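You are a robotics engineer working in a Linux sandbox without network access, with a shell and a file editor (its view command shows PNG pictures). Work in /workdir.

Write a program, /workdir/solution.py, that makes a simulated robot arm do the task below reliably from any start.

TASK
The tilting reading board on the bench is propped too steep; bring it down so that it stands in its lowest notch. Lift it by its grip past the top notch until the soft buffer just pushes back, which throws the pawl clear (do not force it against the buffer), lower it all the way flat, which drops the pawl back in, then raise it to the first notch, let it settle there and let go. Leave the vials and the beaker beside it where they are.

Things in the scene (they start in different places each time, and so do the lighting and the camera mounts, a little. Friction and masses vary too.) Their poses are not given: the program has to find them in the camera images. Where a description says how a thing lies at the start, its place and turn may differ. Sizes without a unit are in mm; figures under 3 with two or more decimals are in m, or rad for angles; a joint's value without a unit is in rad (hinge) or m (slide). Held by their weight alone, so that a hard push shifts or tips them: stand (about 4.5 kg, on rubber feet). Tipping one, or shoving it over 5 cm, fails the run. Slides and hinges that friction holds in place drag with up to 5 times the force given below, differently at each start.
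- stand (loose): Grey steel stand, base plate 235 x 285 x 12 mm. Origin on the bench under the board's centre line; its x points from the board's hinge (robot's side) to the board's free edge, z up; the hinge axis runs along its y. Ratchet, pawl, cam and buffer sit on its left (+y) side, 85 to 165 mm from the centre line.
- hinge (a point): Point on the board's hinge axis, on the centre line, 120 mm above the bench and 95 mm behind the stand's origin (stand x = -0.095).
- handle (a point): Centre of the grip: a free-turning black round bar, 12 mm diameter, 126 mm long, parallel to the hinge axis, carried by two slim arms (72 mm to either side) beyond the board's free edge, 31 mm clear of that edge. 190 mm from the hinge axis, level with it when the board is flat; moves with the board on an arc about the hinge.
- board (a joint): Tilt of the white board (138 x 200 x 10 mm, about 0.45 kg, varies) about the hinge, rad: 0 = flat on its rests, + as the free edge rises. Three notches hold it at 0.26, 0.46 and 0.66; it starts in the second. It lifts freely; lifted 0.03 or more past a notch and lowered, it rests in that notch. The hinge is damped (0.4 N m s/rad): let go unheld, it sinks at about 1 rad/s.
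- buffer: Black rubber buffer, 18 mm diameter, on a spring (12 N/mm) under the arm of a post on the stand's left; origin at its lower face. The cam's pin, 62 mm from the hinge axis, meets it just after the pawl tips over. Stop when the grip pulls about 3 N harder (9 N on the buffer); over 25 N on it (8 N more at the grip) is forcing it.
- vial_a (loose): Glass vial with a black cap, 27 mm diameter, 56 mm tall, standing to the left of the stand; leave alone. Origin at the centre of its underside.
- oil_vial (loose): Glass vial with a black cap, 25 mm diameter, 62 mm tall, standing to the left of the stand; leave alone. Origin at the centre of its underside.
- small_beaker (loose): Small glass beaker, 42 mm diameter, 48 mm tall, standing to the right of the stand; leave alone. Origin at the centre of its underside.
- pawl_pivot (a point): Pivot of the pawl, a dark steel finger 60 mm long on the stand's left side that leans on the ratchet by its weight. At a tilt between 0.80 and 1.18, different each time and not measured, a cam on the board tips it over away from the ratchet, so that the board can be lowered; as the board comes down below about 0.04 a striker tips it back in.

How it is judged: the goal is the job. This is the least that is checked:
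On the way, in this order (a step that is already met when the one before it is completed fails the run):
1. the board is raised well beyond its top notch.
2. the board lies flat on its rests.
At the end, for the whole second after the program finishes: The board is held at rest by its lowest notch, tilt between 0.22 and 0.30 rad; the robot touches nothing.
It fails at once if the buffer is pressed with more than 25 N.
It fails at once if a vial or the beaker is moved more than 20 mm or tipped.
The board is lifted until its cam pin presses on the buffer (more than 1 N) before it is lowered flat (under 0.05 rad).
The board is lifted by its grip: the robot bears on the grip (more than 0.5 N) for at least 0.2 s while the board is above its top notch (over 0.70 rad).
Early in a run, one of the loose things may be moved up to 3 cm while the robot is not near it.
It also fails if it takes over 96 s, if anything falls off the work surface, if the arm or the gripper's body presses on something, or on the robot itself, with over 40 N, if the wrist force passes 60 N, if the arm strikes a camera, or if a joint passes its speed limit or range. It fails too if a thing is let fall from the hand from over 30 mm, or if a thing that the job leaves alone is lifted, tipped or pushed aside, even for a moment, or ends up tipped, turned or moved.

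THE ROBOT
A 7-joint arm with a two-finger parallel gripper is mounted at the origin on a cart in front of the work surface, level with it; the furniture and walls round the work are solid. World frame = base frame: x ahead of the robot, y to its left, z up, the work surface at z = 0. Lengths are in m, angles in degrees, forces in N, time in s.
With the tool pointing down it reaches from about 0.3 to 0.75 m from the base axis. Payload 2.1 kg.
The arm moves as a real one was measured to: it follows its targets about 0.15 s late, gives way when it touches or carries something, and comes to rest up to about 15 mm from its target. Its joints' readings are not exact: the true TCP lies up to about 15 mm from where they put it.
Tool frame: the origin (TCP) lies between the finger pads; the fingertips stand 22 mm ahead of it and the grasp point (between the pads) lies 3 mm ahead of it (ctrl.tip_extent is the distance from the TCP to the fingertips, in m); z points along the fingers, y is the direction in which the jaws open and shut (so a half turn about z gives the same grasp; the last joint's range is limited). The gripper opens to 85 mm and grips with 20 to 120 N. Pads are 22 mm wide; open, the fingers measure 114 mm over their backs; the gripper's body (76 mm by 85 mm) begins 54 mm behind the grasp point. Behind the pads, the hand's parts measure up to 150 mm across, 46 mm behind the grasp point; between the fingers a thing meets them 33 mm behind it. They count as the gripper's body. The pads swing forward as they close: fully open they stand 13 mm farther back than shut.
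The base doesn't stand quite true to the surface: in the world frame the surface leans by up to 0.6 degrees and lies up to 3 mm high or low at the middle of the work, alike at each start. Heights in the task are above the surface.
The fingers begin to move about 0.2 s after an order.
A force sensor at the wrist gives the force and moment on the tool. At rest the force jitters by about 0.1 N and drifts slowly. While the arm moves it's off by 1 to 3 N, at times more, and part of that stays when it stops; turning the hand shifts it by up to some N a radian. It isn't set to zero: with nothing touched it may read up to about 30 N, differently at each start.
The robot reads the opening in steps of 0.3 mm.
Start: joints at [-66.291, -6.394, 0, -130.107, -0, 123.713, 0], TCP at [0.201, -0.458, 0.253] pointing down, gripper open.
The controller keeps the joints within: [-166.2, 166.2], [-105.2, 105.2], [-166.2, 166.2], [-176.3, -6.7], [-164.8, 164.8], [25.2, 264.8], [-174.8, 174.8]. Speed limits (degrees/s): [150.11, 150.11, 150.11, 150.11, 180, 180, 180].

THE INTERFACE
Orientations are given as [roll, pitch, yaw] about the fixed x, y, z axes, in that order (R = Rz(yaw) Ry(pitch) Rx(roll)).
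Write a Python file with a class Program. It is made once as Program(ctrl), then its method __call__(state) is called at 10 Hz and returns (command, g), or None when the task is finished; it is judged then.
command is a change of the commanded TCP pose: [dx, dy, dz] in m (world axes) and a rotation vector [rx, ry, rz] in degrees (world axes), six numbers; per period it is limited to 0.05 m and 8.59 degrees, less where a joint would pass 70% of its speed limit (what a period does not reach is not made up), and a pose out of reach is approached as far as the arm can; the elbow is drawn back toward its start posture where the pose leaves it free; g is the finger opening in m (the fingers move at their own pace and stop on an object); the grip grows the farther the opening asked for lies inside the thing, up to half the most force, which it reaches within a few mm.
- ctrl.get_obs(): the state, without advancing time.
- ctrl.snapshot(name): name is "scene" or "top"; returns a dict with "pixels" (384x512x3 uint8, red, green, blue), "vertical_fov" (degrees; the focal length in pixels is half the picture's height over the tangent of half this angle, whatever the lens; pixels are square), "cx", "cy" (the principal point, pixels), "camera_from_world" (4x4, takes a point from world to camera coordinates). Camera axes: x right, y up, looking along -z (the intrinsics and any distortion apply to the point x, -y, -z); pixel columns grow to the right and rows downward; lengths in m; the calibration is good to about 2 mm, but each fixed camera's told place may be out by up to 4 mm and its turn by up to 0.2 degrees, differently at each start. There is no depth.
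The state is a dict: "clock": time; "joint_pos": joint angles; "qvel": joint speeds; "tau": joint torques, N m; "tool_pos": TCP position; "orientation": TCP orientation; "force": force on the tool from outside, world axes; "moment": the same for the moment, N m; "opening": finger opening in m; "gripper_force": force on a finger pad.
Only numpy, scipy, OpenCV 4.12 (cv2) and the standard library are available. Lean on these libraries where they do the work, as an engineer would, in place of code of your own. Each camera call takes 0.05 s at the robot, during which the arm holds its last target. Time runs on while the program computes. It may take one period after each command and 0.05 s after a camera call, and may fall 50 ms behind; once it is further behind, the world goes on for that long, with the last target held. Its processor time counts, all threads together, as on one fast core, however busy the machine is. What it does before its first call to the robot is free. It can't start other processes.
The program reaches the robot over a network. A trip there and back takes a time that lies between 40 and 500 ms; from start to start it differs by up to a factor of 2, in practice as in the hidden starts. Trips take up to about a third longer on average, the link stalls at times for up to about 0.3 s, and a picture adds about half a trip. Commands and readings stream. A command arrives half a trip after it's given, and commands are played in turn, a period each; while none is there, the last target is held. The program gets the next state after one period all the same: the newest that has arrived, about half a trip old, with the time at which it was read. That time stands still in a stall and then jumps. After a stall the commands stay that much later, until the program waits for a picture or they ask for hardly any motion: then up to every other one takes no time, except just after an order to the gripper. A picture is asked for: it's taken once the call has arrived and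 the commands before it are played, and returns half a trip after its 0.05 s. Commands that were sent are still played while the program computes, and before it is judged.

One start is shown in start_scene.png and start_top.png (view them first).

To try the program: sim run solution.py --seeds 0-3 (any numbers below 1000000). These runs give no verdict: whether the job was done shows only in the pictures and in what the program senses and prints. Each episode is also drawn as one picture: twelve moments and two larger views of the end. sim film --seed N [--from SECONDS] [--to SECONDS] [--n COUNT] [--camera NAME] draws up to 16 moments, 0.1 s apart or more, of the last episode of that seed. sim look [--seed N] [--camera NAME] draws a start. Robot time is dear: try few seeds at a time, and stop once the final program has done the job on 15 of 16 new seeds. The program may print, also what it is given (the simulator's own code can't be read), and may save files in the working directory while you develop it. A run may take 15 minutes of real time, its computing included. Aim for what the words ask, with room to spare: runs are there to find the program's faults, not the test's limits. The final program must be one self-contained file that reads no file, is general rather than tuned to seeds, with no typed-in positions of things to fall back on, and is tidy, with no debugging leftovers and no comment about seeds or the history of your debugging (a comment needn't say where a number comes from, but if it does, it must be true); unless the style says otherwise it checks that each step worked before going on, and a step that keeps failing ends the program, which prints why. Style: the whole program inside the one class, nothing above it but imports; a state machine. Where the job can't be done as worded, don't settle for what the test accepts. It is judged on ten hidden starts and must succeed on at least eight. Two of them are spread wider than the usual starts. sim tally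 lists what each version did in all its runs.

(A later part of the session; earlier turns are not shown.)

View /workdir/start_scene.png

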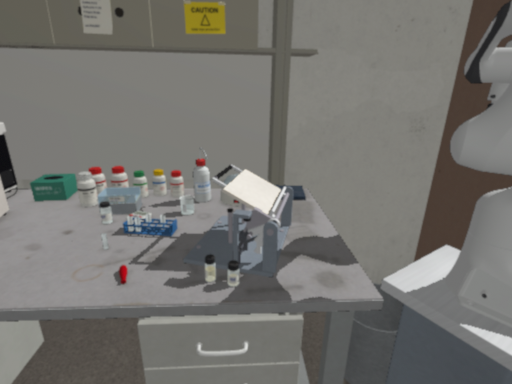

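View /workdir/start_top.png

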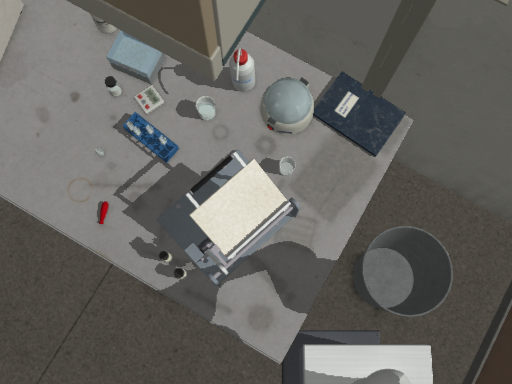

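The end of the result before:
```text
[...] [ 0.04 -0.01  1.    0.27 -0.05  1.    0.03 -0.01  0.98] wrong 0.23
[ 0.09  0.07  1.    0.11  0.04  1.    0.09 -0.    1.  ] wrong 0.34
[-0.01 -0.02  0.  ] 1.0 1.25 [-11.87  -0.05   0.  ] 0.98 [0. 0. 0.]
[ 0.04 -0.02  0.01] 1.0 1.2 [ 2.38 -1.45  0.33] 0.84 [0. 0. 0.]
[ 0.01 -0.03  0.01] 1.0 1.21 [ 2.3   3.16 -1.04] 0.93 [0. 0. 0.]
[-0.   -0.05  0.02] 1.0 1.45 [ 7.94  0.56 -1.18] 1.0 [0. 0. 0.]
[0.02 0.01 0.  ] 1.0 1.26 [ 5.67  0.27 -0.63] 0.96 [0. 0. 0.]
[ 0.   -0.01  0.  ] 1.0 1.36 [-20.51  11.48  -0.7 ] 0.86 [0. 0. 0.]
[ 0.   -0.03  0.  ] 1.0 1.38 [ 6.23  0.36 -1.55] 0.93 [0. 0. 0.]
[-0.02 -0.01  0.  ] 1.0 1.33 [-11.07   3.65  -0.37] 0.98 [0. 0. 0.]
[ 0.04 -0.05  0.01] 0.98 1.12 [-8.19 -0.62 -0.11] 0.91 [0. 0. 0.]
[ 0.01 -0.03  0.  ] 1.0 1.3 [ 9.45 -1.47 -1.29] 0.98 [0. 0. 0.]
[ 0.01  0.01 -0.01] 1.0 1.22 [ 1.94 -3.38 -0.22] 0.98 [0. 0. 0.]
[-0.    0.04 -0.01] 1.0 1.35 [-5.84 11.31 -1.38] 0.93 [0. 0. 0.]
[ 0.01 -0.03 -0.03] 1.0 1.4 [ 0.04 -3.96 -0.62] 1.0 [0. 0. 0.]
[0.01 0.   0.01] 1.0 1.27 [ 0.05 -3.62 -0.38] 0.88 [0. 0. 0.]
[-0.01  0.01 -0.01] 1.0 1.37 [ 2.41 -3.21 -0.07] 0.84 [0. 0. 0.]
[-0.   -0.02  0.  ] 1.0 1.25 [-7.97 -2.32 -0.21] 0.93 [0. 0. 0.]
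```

```bash
cd /workdir; sim run solution.py --seeds 100-103 | tee -a final.txt
```

```text
seed 100: ran (53.31 s, 0.21 s of it while the program computed)
  peaks (forces smoothed over 0.04 s; joint_speed as a share of its limit): {'wrist_N': 6.98, 'joint_speed': 0.36}
  printed:
    Buffer met at 0.93 rad, 3.0 N more at the grip
    Flat on the rests at 0.01 rad
    Settled at 0.24 rad
    Done: the board stands in its lowest notch
seed 101: ran (56.01 s, 0.2 s of it while the program computed)
  peaks (forces smoothed over 0.04 s; joint_speed as a share of its limit): {'wrist_N': 6.94, 'joint_speed': 0.23}
  printed:
    Buffer met at 0.97 rad, 3.2 N more at the grip
    Flat on the rests at 0.01 rad
    Settled at 0.24 rad
    Done: the board stands in its lowest notch
seed 102: ran (56.03 s, 0.19 s of it while the program computed)
  peaks (forces smoothed over 0.04 s; joint_speed as a share of its limit): {'wrist_N': 7.27, 'joint_speed': 0.33}
  printed:
    Buffer met at 0.99 rad, 2.9 N more at the grip
    Flat on the rests at 0.01 rad
    Settled at 0.24 rad
    Done: the board stands in its lowest notch
seed 103: ran (53.1 s, 0.19 s of it while the program computed)
  peaks (forces smoothed over 0.04 s; joint_speed as a share of its limit): {'wrist_N': 7.0, 'joint_speed': 0.27}
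  printed:
    Buffer met at 0.88 rad, 2.8 N more at the grip
    Flat on the rests at 0.01 rad
    Settled at 0.24 rad
    Done: the board stands in its lowest notch
seed 100 drawn, picture: /workdir/pics/film_30_100.png
seed 101 drawn, picture: /workdir/pics/film_30_101.png
seed 102 drawn, picture: /workdir/pics/film_30_102.png
seed 103 drawn, picture: /workdir/pics/film_30_103.png
4 run
```

View /workdir/pics/film_30_101.png

```bash
cd /workdir; sim run solution.py --seeds 104-107 | tee -a final.txt
```

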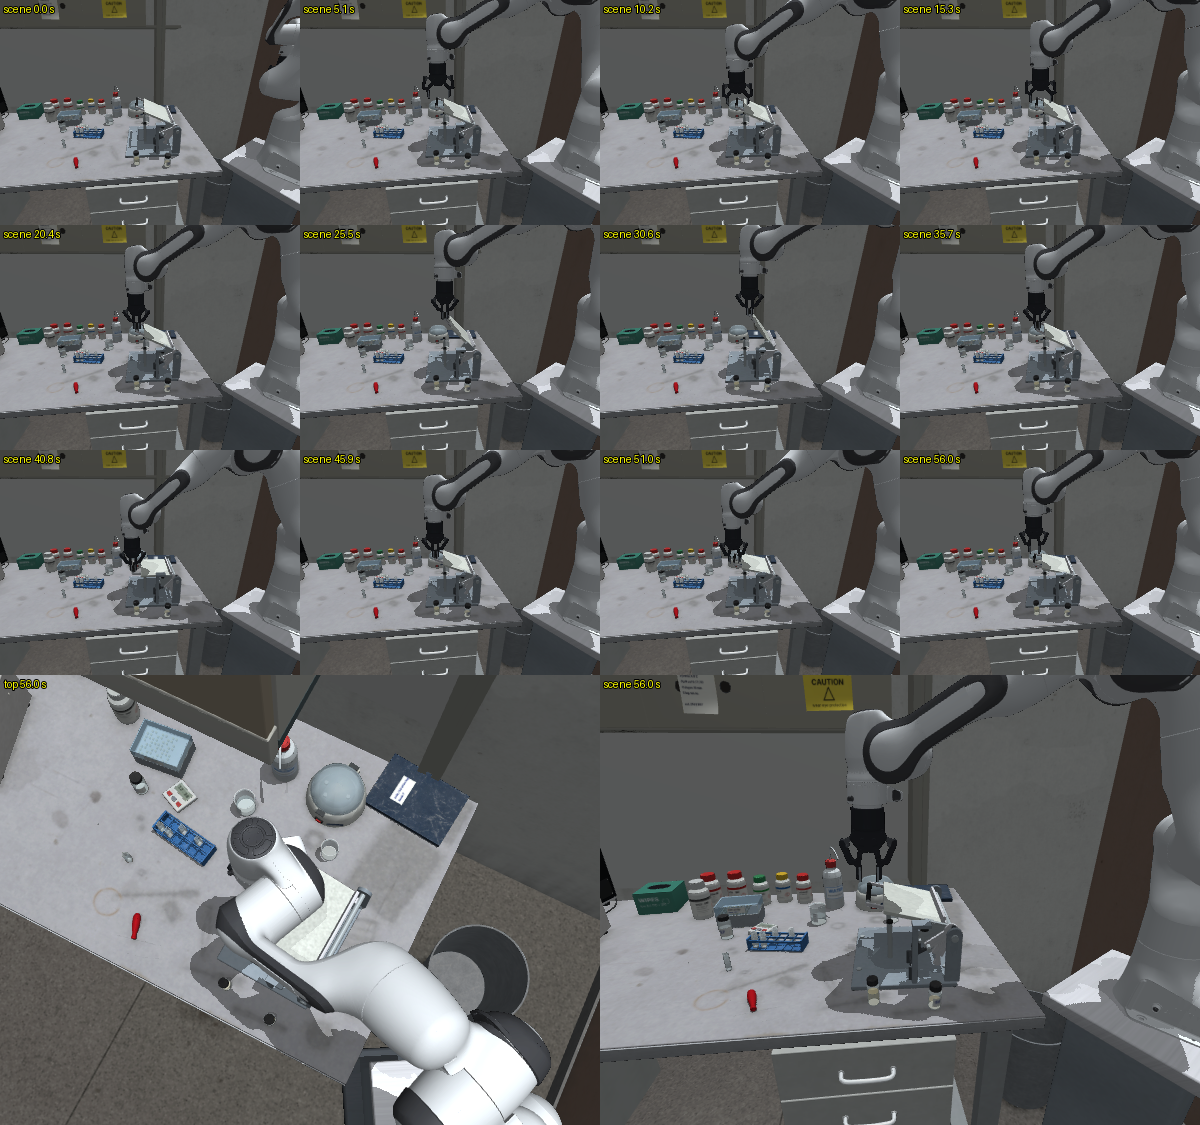

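```text
seed 104: ran (53.45 s, 0.17 s of it while the program computed)
  peaks (forces smoothed over 0.04 s; joint_speed as a share of its limit): {'wrist_N': 7.21, 'joint_speed': 0.28}
  printed:
    Buffer met at 0.92 rad, 2.9 N more at the grip
    Flat on the rests at 0.01 rad
    Settled at 0.24 rad
    Done: the board stands in its lowest notch
seed 105: ran (56.58 s, 0.18 s of it while the program computed)
  peaks (forces smoothed over 0.04 s; joint_speed as a share of its limit): {'wrist_N': 7.08, 'joint_speed': 0.24}
  printed:
    Buffer met at 0.99 rad, 2.9 N more at the grip
    Flat on the rests at 0.01 rad
    Settled at 0.24 rad
    Done: the board stands in its lowest notch
seed 106: ran (56.69 s, 0.21 s of it while the program computed)
  peaks (forces smoothed over 0.04 s; joint_speed as a share of its limit): {'wrist_N': 7.29, 'joint_speed': 0.29}
  printed:
    Buffer met at 1.02 rad, 3.0 N more at the grip
    Flat on the rests at 0.01 rad
    Settled at 0.24 rad
    Done: the board stands in its lowest notch
seed 107: ran (62.79 s, 0.2 s of it while the program computed)
  peaks (forces smoothed over 0.04 s; joint_speed as a share of its limit): {'wrist_N': 7.22, 'joint_speed': 0.24}
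  printed:
    Buffer met at 1.16 rad, 3.0 N more at the grip
    Flat on the rests at 0.01 rad
    Settled at 0.24 rad
    Done: the board stands in its lowest notch
seed 104 drawn, picture: /workdir/pics/film_34_104.png
seed 105 drawn, picture: /workdir/pics/film_34_105.png
seed 106 drawn, picture: /workdir/pics/film_34_106.png
seed 107 drawn, picture: /workdir/pics/film_34_107.png
4 run
```

```bash
cd /workdir; sim run solution.py --seeds 108-111 | tee -a final.txt; sim run solution.py --seeds 112-115 | tee -a final.txt
```

```text
seed 108: ran (54.28 s, 0.17 s of it while the program computed)
  peaks (forces smoothed over 0.04 s; joint_speed as a share of its limit): {'wrist_N': 6.98, 'joint_speed': 0.27}
  printed:
    Buffer met at 0.95 rad, 3.1 N more at the grip
    Flat on the rests at 0.01 rad
    Settled at 0.24 rad
    Done: the board stands in its lowest notch
seed 109: ran (57.5 s, 0.21 s of it while the program computed)
  peaks (forces smoothed over 0.04 s; joint_speed as a share of its limit): {'wrist_N': 7.12, 'joint_speed': 0.26}
  printed:
    Buffer met at 1.04 rad, 2.8 N more at the grip
    Flat on the rests at 0.01 rad
    Settled at 0.24 rad
    Done: the board stands in its lowest notch
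seed 110: ran (54.46 s, 0.19 s of it while the program computed)
  peaks (forces smoothed over 0.04 s; joint_speed as a share of its limit): {'wrist_N': 7.04, 'joint_speed': 0.25}
  printed:
    Buffer met at 0.95 rad, 3.3 N more at the grip
    Flat on the rests at 0.01 rad
    Settled at 0.24 rad
    Done: the board stands in its lowest notch
seed 111: ran (54.27 s, 0.2 s of it while the program computed)
  peaks (forces smoothed over 0.04 s; joint_speed as a share of its limit): {'wrist_N': 6.96, 'joint_speed': 0.25}
  printed:
    Buffer met at 0.94 rad, 3.2 N more at the grip
    Flat on the rests at 0.01 rad
    Settled at 0.24 rad
    Done: the board stands in its lowest notch
seed 108 drawn, picture: /workdir/pics/film_38_108.png
seed 109 drawn, picture: /workdir/pics/film_38_109.png
seed 110 drawn, picture: /workdir/pics/film_38_110.png
seed 111 drawn, picture: /workdir/pics/film_38_111.png
4 run
seed 112: ran (51.63 s, 0.22 s of it while the program computed)
  peaks (forces smoothed over 0.04 s; joint_speed as a share of its limit): {'wrist_N': 6.98, 'joint_speed': 0.28}
  printed:
    Buffer met at 0.86 rad, 3.0 N more at the grip
    Flat on the rests at 0.01 rad
    Settled at 0.24 rad
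    Done: the board stands in its lowest notch
seed 113: ran (61.71 s, 0.23 s of it while the program computed)
  peaks (forces smoothed over 0.04 s; joint_speed as a share of its limit): {'wrist_N': 7.32, 'joint_speed': 0.25}
  printed:
    Buffer met at 1.13 rad, 3.0 N more at the grip
    Flat on the rests at 0.01 rad
    Settled at 0.24 rad
    Done: the board stands in its lowest notch
seed 114: ran (51.53 s, 0.23 s of it while the program computed)
  peaks (forces smoothed over 0.04 s; joint_speed as a share of its limit): {'wrist_N': 7.13, 'joint_speed': 0.24}
  printed:
    Buffer met at 0.87 rad, 3.1 N more at the grip
    Flat on the rests at 0.01 rad
    Settled at 0.24 rad
    Done: the board stands in its lowest notch
seed 115: ran (52.37 s, 0.2 s of it while the program computed)
  peaks (forces smoothed over 0.04 s; joint_speed as a share of its limit): {'wrist_N': 6.99, 'joint_speed': 0.26}
  printed:
    Buffer met at 0.89 rad, 2.8 N more at the grip
    Flat on the rests at 0.01 rad
    Settled at 0.24 rad
    Done: the board stands in its lowest notch
seed 112 drawn, picture: /workdir/pics/film_42_112.png
seed 113 drawn, picture: /workdir/pics/film_42_113.png
seed 114 drawn, picture: /workdir/pics/film_42_114.png
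seed 115 drawn, picture: /workdir/pics/film_42_115.png
4 run
```

```bash
cd /workdir; python3 - <<'E'
import cv2,glob,numpy as np
ims=[]
for s in range(100,116):
    im=cv2.imread(glob.glob(f'pics/film_*_{s}.png')[0])
    a=cv2.resize(im[75:185,95:205],(250,250),interpolation=cv2.INTER_CUBIC);b=cv2.resize(im[825:1045,790:1010],(250,250),interpolation=cv2.INTER_CUBIC)
    x=np.hstack([a,b]);cv2.putText(x,str(s),(4,16),0,.6,(0,255,255),2);ims.append(x)
cv2.imwrite('z.png',np.vstack([np.hstack(ims[i:i+4]) for i in range(0,16,4)]))
E
sim tally; sed -n '275,$p' solution.py
```

View /workdir/z.png

```text
version 1, grab.py: 2 runs, on seeds 0-1; peak wrist force 0 N, highest fall 0 mm, largest shift of a thing to be left alone 0 mm
version 2, grab.py: 14 runs, on seeds 2-15; peak wrist force 0 N, highest fall 0 mm, largest shift of a thing to be left alone 0 mm
version 3, exp1.py: 1 runs, on seeds 0; peak wrist force 7 N, highest fall 0 mm, largest shift of a thing to be left alone 0 mm
version 4, dev.py: 1 runs, on seeds 0; peak wrist force 7 N, highest fall 0 mm, largest shift of a thing to be left alone 0 mm
version 5, dev.py: 4 runs, on seeds 1-4; peak wrist force 20 N, highest fall 0 mm, largest shift of a thing to be left alone 0 mm
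version 6, devinj.py: 4 runs, on seeds 1-4; peak wrist force 5 N, highest fall 0 mm, largest shift of a thing to be left alone 0 mm
version 7, solution.py as it stands: 16 runs, on seeds 100-115; peak wrist force 7 N, highest fall 0 mm, largest shift of a thing to be left alone 0 mm

    # ----------------------------------------------------------------- sensing

    def _sense(self, state):
        if self.obs is None:
            self.home = np.array(state["tool_pos"])
            self.target = self.home.copy()
            self.attitude = Rotation.from_euler("xyz", state["orientation"], degrees=True)
        elif state["clock"] <= self.obs["clock"]:
            self.stale_periods += 1
        else:
            self.stale_periods = 0
        self.obs = state
        self.recent_forces.append(np.array(state["force"]))

    def _position(self):
        return np.array(self.obs["tool_pos"])

    def _expected_position(self):
        """Where the TCP will be once the commands under way have taken effect."""
        under_way = list(self.recent_steps)[-(self.LAG_PERIODS + self.stale_periods):]
        return self._position() + np.sum(under_way, axis=0)

    def _zero_force(self):
        """Takes the wrist sensor's reading as its zero, provided the fingers touch nothing."""
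        if not self._pad_touches():
            self.force_zero = np.mean(self.recent_forces, axis=0)

    def _force(self):
        return self.recent_forces[-1] - self.force_zero

    def _feeling_point(self):
        """A TCP position with the near finger over the board and the far one beyond the grip."""
        return self.grip - self.FEEL_OFFSETS[self.failures["feel"]] * self.ahead

    def _radial(self, tilt):
        return np.cos(tilt) * self.ahead + np.sin(tilt) * self.UP

    def _tangent(self, tilt):
        return self._radial(tilt + np.pi / 2)

    def _tilt_at(self, position):
        offset = position - self.pivot
        return np.arctan2(offset[2], offset @ self.ahead)

    def _tilt(self):
        return self._tilt_at(self._position())

    def _pull(self):
        """The force with which the hand raises the grip along its arc."""
        return -self._force() @ self._tangent(self._tilt())

    def _pad_touches(self):
        return self.obs["gripper_force"] > self.PAD_TOUCH

    def _held_well(self):
        return self.obs["opening"] > self.GRIP_RADIUS and np.linalg.norm(self._force()) < self.OVERLOAD

    # ------------------------------------------------------------------ motion

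    def _command(self, motion):
        """Books a motion (a step, or a step and a rotation vector) and returns it as a command."""
        step, turn = motion[:3], (motion[3:] if len(motion) > 3 else np.zeros(3))
        self.target = self.target + step
        self.attitude = Rotation.from_rotvec(turn) * self.attitude
        self.recent_steps.append(step)
        return np.concatenate([step, np.degrees(turn)])

    def _wait(self, periods):
        for _ in range(periods):
            yield np.zeros(3)

    def _set_jaws(self, opening):
        """Orders an opening and waits until the fingers are there or have gripped something."""
        self.opening = opening
        for _ in range(25):
            yield np.zeros(3)
            gripping = opening == 0.0 and self.obs["gripper_force"] > 20
            if gripping or abs(self.obs["opening"] - opening) < 0.002:
                break
        yield from self._wait(2)

    def _swing(self, goal, attitude):
        """Swings the hand round the robot's base to a goal, arching over the things on the bench."""
        start, end = (np.array([np.hypot(p[0], p[1]), np.arctan2(p[1], p[0]), p[2]])
                      for p in (self.target, goal))
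        turn = (attitude * self.attitude.inv()).as_rotvec()
        periods = int(15 + 11 * max(abs(end[1] - start[1]), np.linalg.norm(turn)))
        shares = (1 - np.cos(np.linspace(0, np.pi, periods + 1))) / 2
        for before, share in zip(shares, shares[1:]):
            radius, bearing, height = start + share * (end - start)
            point = np.array([radius * np.cos(bearing), radius * np.sin(bearing),
                              height + 0.1 * np.sin(np.pi * share)])
            yield np.concatenate([point - self.target, (share - before) * turn])
        yield from self._wait(2)

    def _servo_step(self, error, speed):
        step = self.SERVO_GAIN * error
        return step * min(1.0, speed * self.PERIOD / max(np.linalg.norm(step), 1e-9))

    def _move_to(self, goal, speed, tolerance):
        """Steers the measured TCP to a nearby goal. False if it is blocked or does not arrive."""
        start_force = self._force()
        for _ in range(70):
            if np.linalg.norm(goal - self._position()) < tolerance:
                return True
            if np.linalg.norm(self._force() - start_force) > self.COLLISION:
                break
            yield self._servo_step(goal - self._expected_position(), speed)
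        return False

    def _probe(self, point, direction, speed, reach):
        """Moves along a line until a finger touches. Returns the TCP's position then, or None.

        The line runs through `point`, and the search ends `reach` beyond it.
        """
        start_force = self._force()
        for _ in range(120):
            if self._pad_touches() or (start_force - self._force()) @ direction > self.WRIST_TOUCH:
                return self._position()
            if (self._position() - point) @ direction > reach:
                break
            error = point - self._expected_position()
            advance = 0.0 if self.stale_periods else speed * self.PERIOD
            yield advance * direction + self._servo_step(error - (error @ direction) * direction, 0.02)
        return None

    def _back_off(self, direction):
        """Draws back a finger that has just touched until the sticky arm has really let it go."""
        touched_at = self._position()
        for period in range(25):
            if (self._position() - touched_at) @ direction > 0.0015 and not self._pad_touches():
                return True
            yield (0.003 if period < 3 else 0.001) * direction
        return False

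    def _arc_step(self, speed):
        """One period along the grip's arc, giving way to forces across it; none while the link stalls."""
        if self.stale_periods:
            return np.zeros(3)
        travel = speed * self.PERIOD
        along = travel * self._tangent(self._tilt_at(self.target) + travel / (2 * self.GRIP_ARM))
        across = self._force() + self._pull() * self._tangent(self._tilt())
        return along + self.COMPLIANCE * self.PERIOD * across

    def _carry_to(self, tilt):
        """Carries the board to a tilt. False if something stops it on the way."""
        sign = np.sign(tilt - self._tilt())
        speed = 0.0
        for _ in range(150):
            if sign * (tilt - self._tilt()) < 0.015:
                return True
            pull = self._pull()
            blocked = pull > self.BLOCKED_PULL if sign > 0 else pull < -self.BLOCKED_PUSH
            if blocked or not self._held_well():
                break
            remaining = sign * (tilt - self._tilt_at(self._expected_position())) * self.GRIP_ARM
            wanted = np.clip(self.SERVO_GAIN * remaining / self.PERIOD, self.SEARCH_SPEED, self.CARRY_SPEED)
            speed = min(wanted, speed + 0.007)
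            yield self._arc_step(sign * speed)
        return False

    def _land(self, lowest_tilt):
        """Lowers the board until the stand carries it. False if nothing does above `lowest_tilt`."""
        pushed_periods = 0
        for _ in range(350):
            if self._tilt() < lowest_tilt or self.obs["opening"] < self.GRIP_RADIUS:
                break
            pushed_periods = pushed_periods + 1 if self._pull() < -self.LANDED_PUSH else 0
            if pushed_periods > self.LAG_PERIODS:
                return True
            yield self._arc_step(0.0 if pushed_periods else -self.LANDING_SPEED)
        return False

    # ------------------------------------------------------------------ vision

    def _make_outline(self):
        """Points on the board's visible lines, each with its line's direction and its kind."""
        edge, side, top, arm = self.FREE_EDGE, self.HALF_WIDTH, self.TOP_FACE, self.ARM_OFFSET
        lines = [
            ((edge, -0.09, top), (edge, 0.09, top), 16, "edge"),
            ((0.03, -side, top), (0.148, -side, top), 10, "edge"),
            ((0.085, side, top), (0.148, side, top), 8, "edge"),
            ((self.GRIP_ARM, -0.055, 0), (self.GRIP_ARM, 0.055, 0), 14, "dark"),
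            ((0.162, -arm, 0), (0.184, -arm, 0), 4, "bright"),
            ((0.162, arm, 0), (0.184, arm, 0), 4, "bright"),
        ]
        starts, ends, counts, kinds = (np.array(column) for column in zip(*lines))
        points = np.concatenate([np.linspace(*line) for line in zip(starts, ends, counts)])
        return points, np.repeat(ends - starts, counts, axis=0), np.repeat(kinds, counts)

    def _to_world(self, pose, points):
        x, y, yaw, tilt = pose
        return Rotation.from_euler("yz", [-tilt, yaw]).apply(points) + [x, y, self.HINGE_HEIGHT]

    @staticmethod
    def _project(picture, points):
        transform = np.asarray(picture["camera_from_world"])
        x, y, z = np.moveaxis(points @ transform[:3, :3].T + transform[:3, 3], -1, 0)
        focal = picture["pixels"].shape[0] / 2 / np.tan(np.radians(picture["vertical_fov"]) / 2)
        return np.stack([picture["cx"] - focal * x / z, picture["cy"] + focal * y / z], axis=-1)

    @staticmethod
    def _grey(picture):
        grey = cv2.cvtColor(picture["pixels"], cv2.COLOR_RGB2GRAY).astype(np.float32)
        return cv2.GaussianBlur(grey, (0, 0), 0.7)

    @staticmethod
    def _contrast(image):
        """Brightness relative to the surroundings, which a shadow changes only along its rim."""
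        level = np.log(image + 10)
        return cv2.GaussianBlur(level, (0, 0), 0.7) - cv2.GaussianBlur(level, (0, 0), 3)

    def _find_board(self, picture):
        """Matches a template of the board to a plan view and refines the best matches.

        Returns the best pose and the share of the outline that bears it out.
        """
        cell, half, middle = 0.005, 30, 0.1
        xs, ys = np.meshgrid(np.arange(0.05, 0.95, cell), np.arange(-0.8, 0.8, cell))
        heights = np.full_like(xs, self.HINGE_HEIGHT + middle * np.sin(self.START_TILT))
        pixels = self._project(picture, np.dstack([xs, ys, heights])).astype(np.float32)
        plan = self._contrast(cv2.remap(self._grey(picture), pixels, None, cv2.INTER_LINEAR,
                                        borderMode=cv2.BORDER_REPLICATE))
        dx, dy = (np.mgrid[-half:half + 1, -half:half + 1] * cell)[::-1]
        foreshortening = np.cos(self.START_TILT)

        matches = []
        for yaw in np.radians(np.arange(-90, 121, 5)):
            heading = np.array([np.cos(yaw), np.sin(yaw)])
            out = (dx * heading[0] + dy * heading[1]) / foreshortening + middle
            side = abs(dy * heading[0] - dx * heading[1])
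            board = (out > self.NEAR_EDGE) & (out < self.FREE_EDGE) & (side < self.HALF_WIDTH)
            arms = (out > self.FREE_EDGE) & (out < self.GRIP_ARM) & (abs(side - self.ARM_OFFSET) < cell)
            grip = (abs(out - self.GRIP_ARM) < self.GRIP_RADIUS) & (side < self.GRIP_HALF_LENGTH)
            template = np.select([grip, board | arms], [25, 200], 120).astype(np.float32)
            scores = cv2.matchTemplate(plan, self._contrast(template), cv2.TM_CCORR)
            _, score, _, (column, row) = cv2.minMaxLoc(scores)
            centre = np.array([xs[0, column + half], ys[row + half, 0]])
            hinge = centre - middle * foreshortening * heading
            matches.append((score, [*hinge, yaw, self.START_TILT]))
        fits = [self._fit(picture, pose) for _, pose in sorted(matches, reverse=True)[:8]]
        return max(fits, key=lambda fit: fit[1])

    def _trace(self, picture, pose, reach):
        """Looks for each outline point up to `reach` pixels to either side of its line.

        Returns the expected pixels, the lines' normals, the offsets found and which are valid.
        """
        expected = self._project(picture, self._to_world(pose, self.outline))
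        farther = self._to_world(pose, self.outline + 0.01 * self.outline_directions)
        along = self._project(picture, farther) - expected
        along /= np.linalg.norm(along, axis=1, keepdims=True)
        normals = along[:, ::-1] * [-1, 1]
        offsets = np.arange(-reach, reach + 0.01, 0.1)
        grey = self._grey(picture)

        def profile(shift):
            centres = expected[:, None] + (offsets + shift)[:, None] * normals[:, None]
            return np.mean([map_coordinates(grey, (centres + k * along[:, None]).T[::-1], order=1).T
                            for k in (-1, 0, 1)], axis=0)

        edge = abs(profile(-0.75) - profile(0.75))
        flanks = [profile(3.2 * sign) - profile(1.2 * sign) for sign in (-1, 1)]
        dark = (np.min(flanks, axis=0) + np.mean(flanks, axis=0)) / 2
        bright = (profile(-0.5) + profile(0.5) - profile(-2.5) - profile(2.5)) / 2
        kinds = self.outline_kinds[:, None]
        response = np.select([kinds == "edge", kinds == "dark"], [edge, dark], bright)
        best = response.argmax(axis=1)
        valid = (response.max(axis=1) > 5) & (best > 0) & (best < len(offsets) - 1)
        return expected, normals, offsets[best], valid

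    def _seen(self, picture, pose, tolerance=1.0):
        """Which outline points the picture shows within `tolerance` pixels of where a pose puts them."""
        _, _, offsets, valid = self._trace(picture, pose, 2.5)
        return valid & (abs(offsets) < tolerance)

    def _fit(self, picture, pose):
        """Refines the stand's place and yaw on the outline. Returns the pose and the share seen."""
        pose = np.array(pose)
        for reach in (5, 3, 2):
            expected, normals, offsets, valid = self._trace(picture, pose, reach)

            def misfit(place):
                moved = self._project(picture, self._to_world([*place, pose[3]], self.outline))
                return valid * (np.sum((moved - expected) * normals, axis=1) - offsets)

            pose[:3] = least_squares(misfit, pose[:3], loss="cauchy", f_scale=reach / 5,
                                     x_scale=[0.001, 0.001, 0.01]).x
        return pose, self._seen(picture, pose).mean()
```

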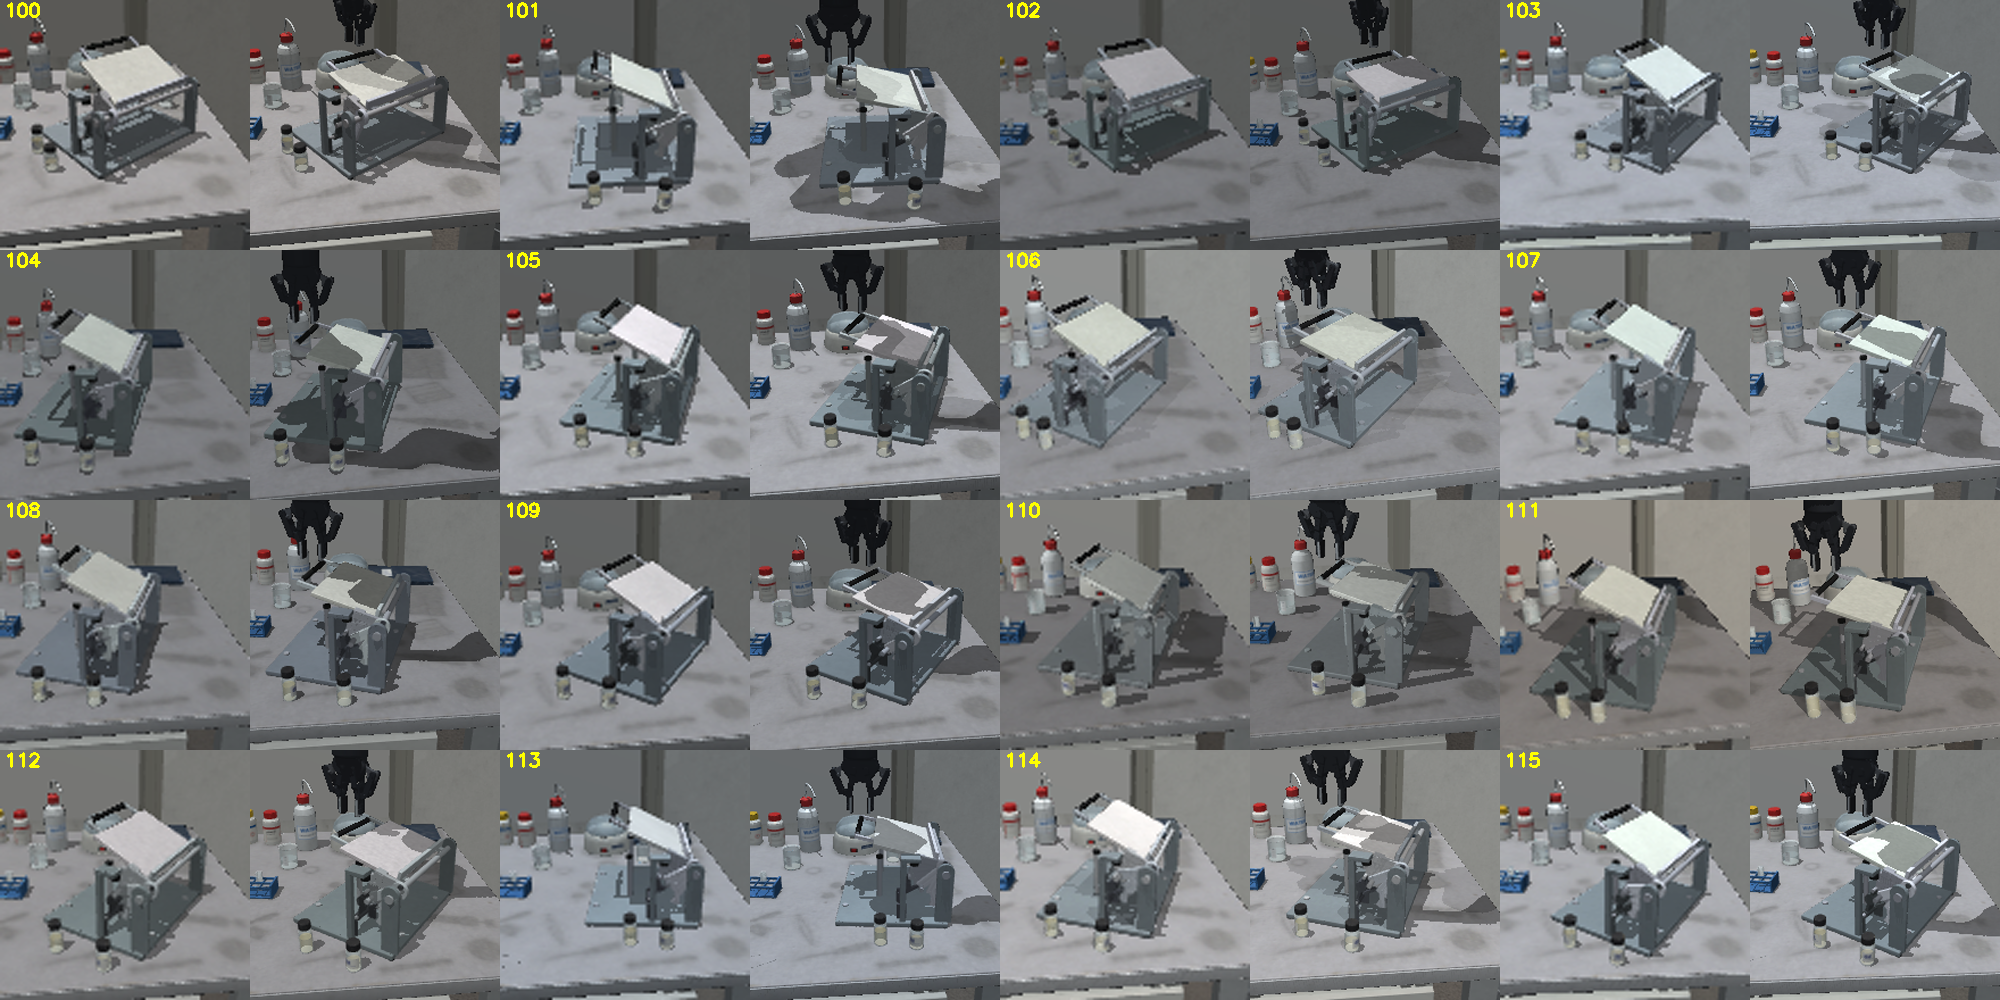

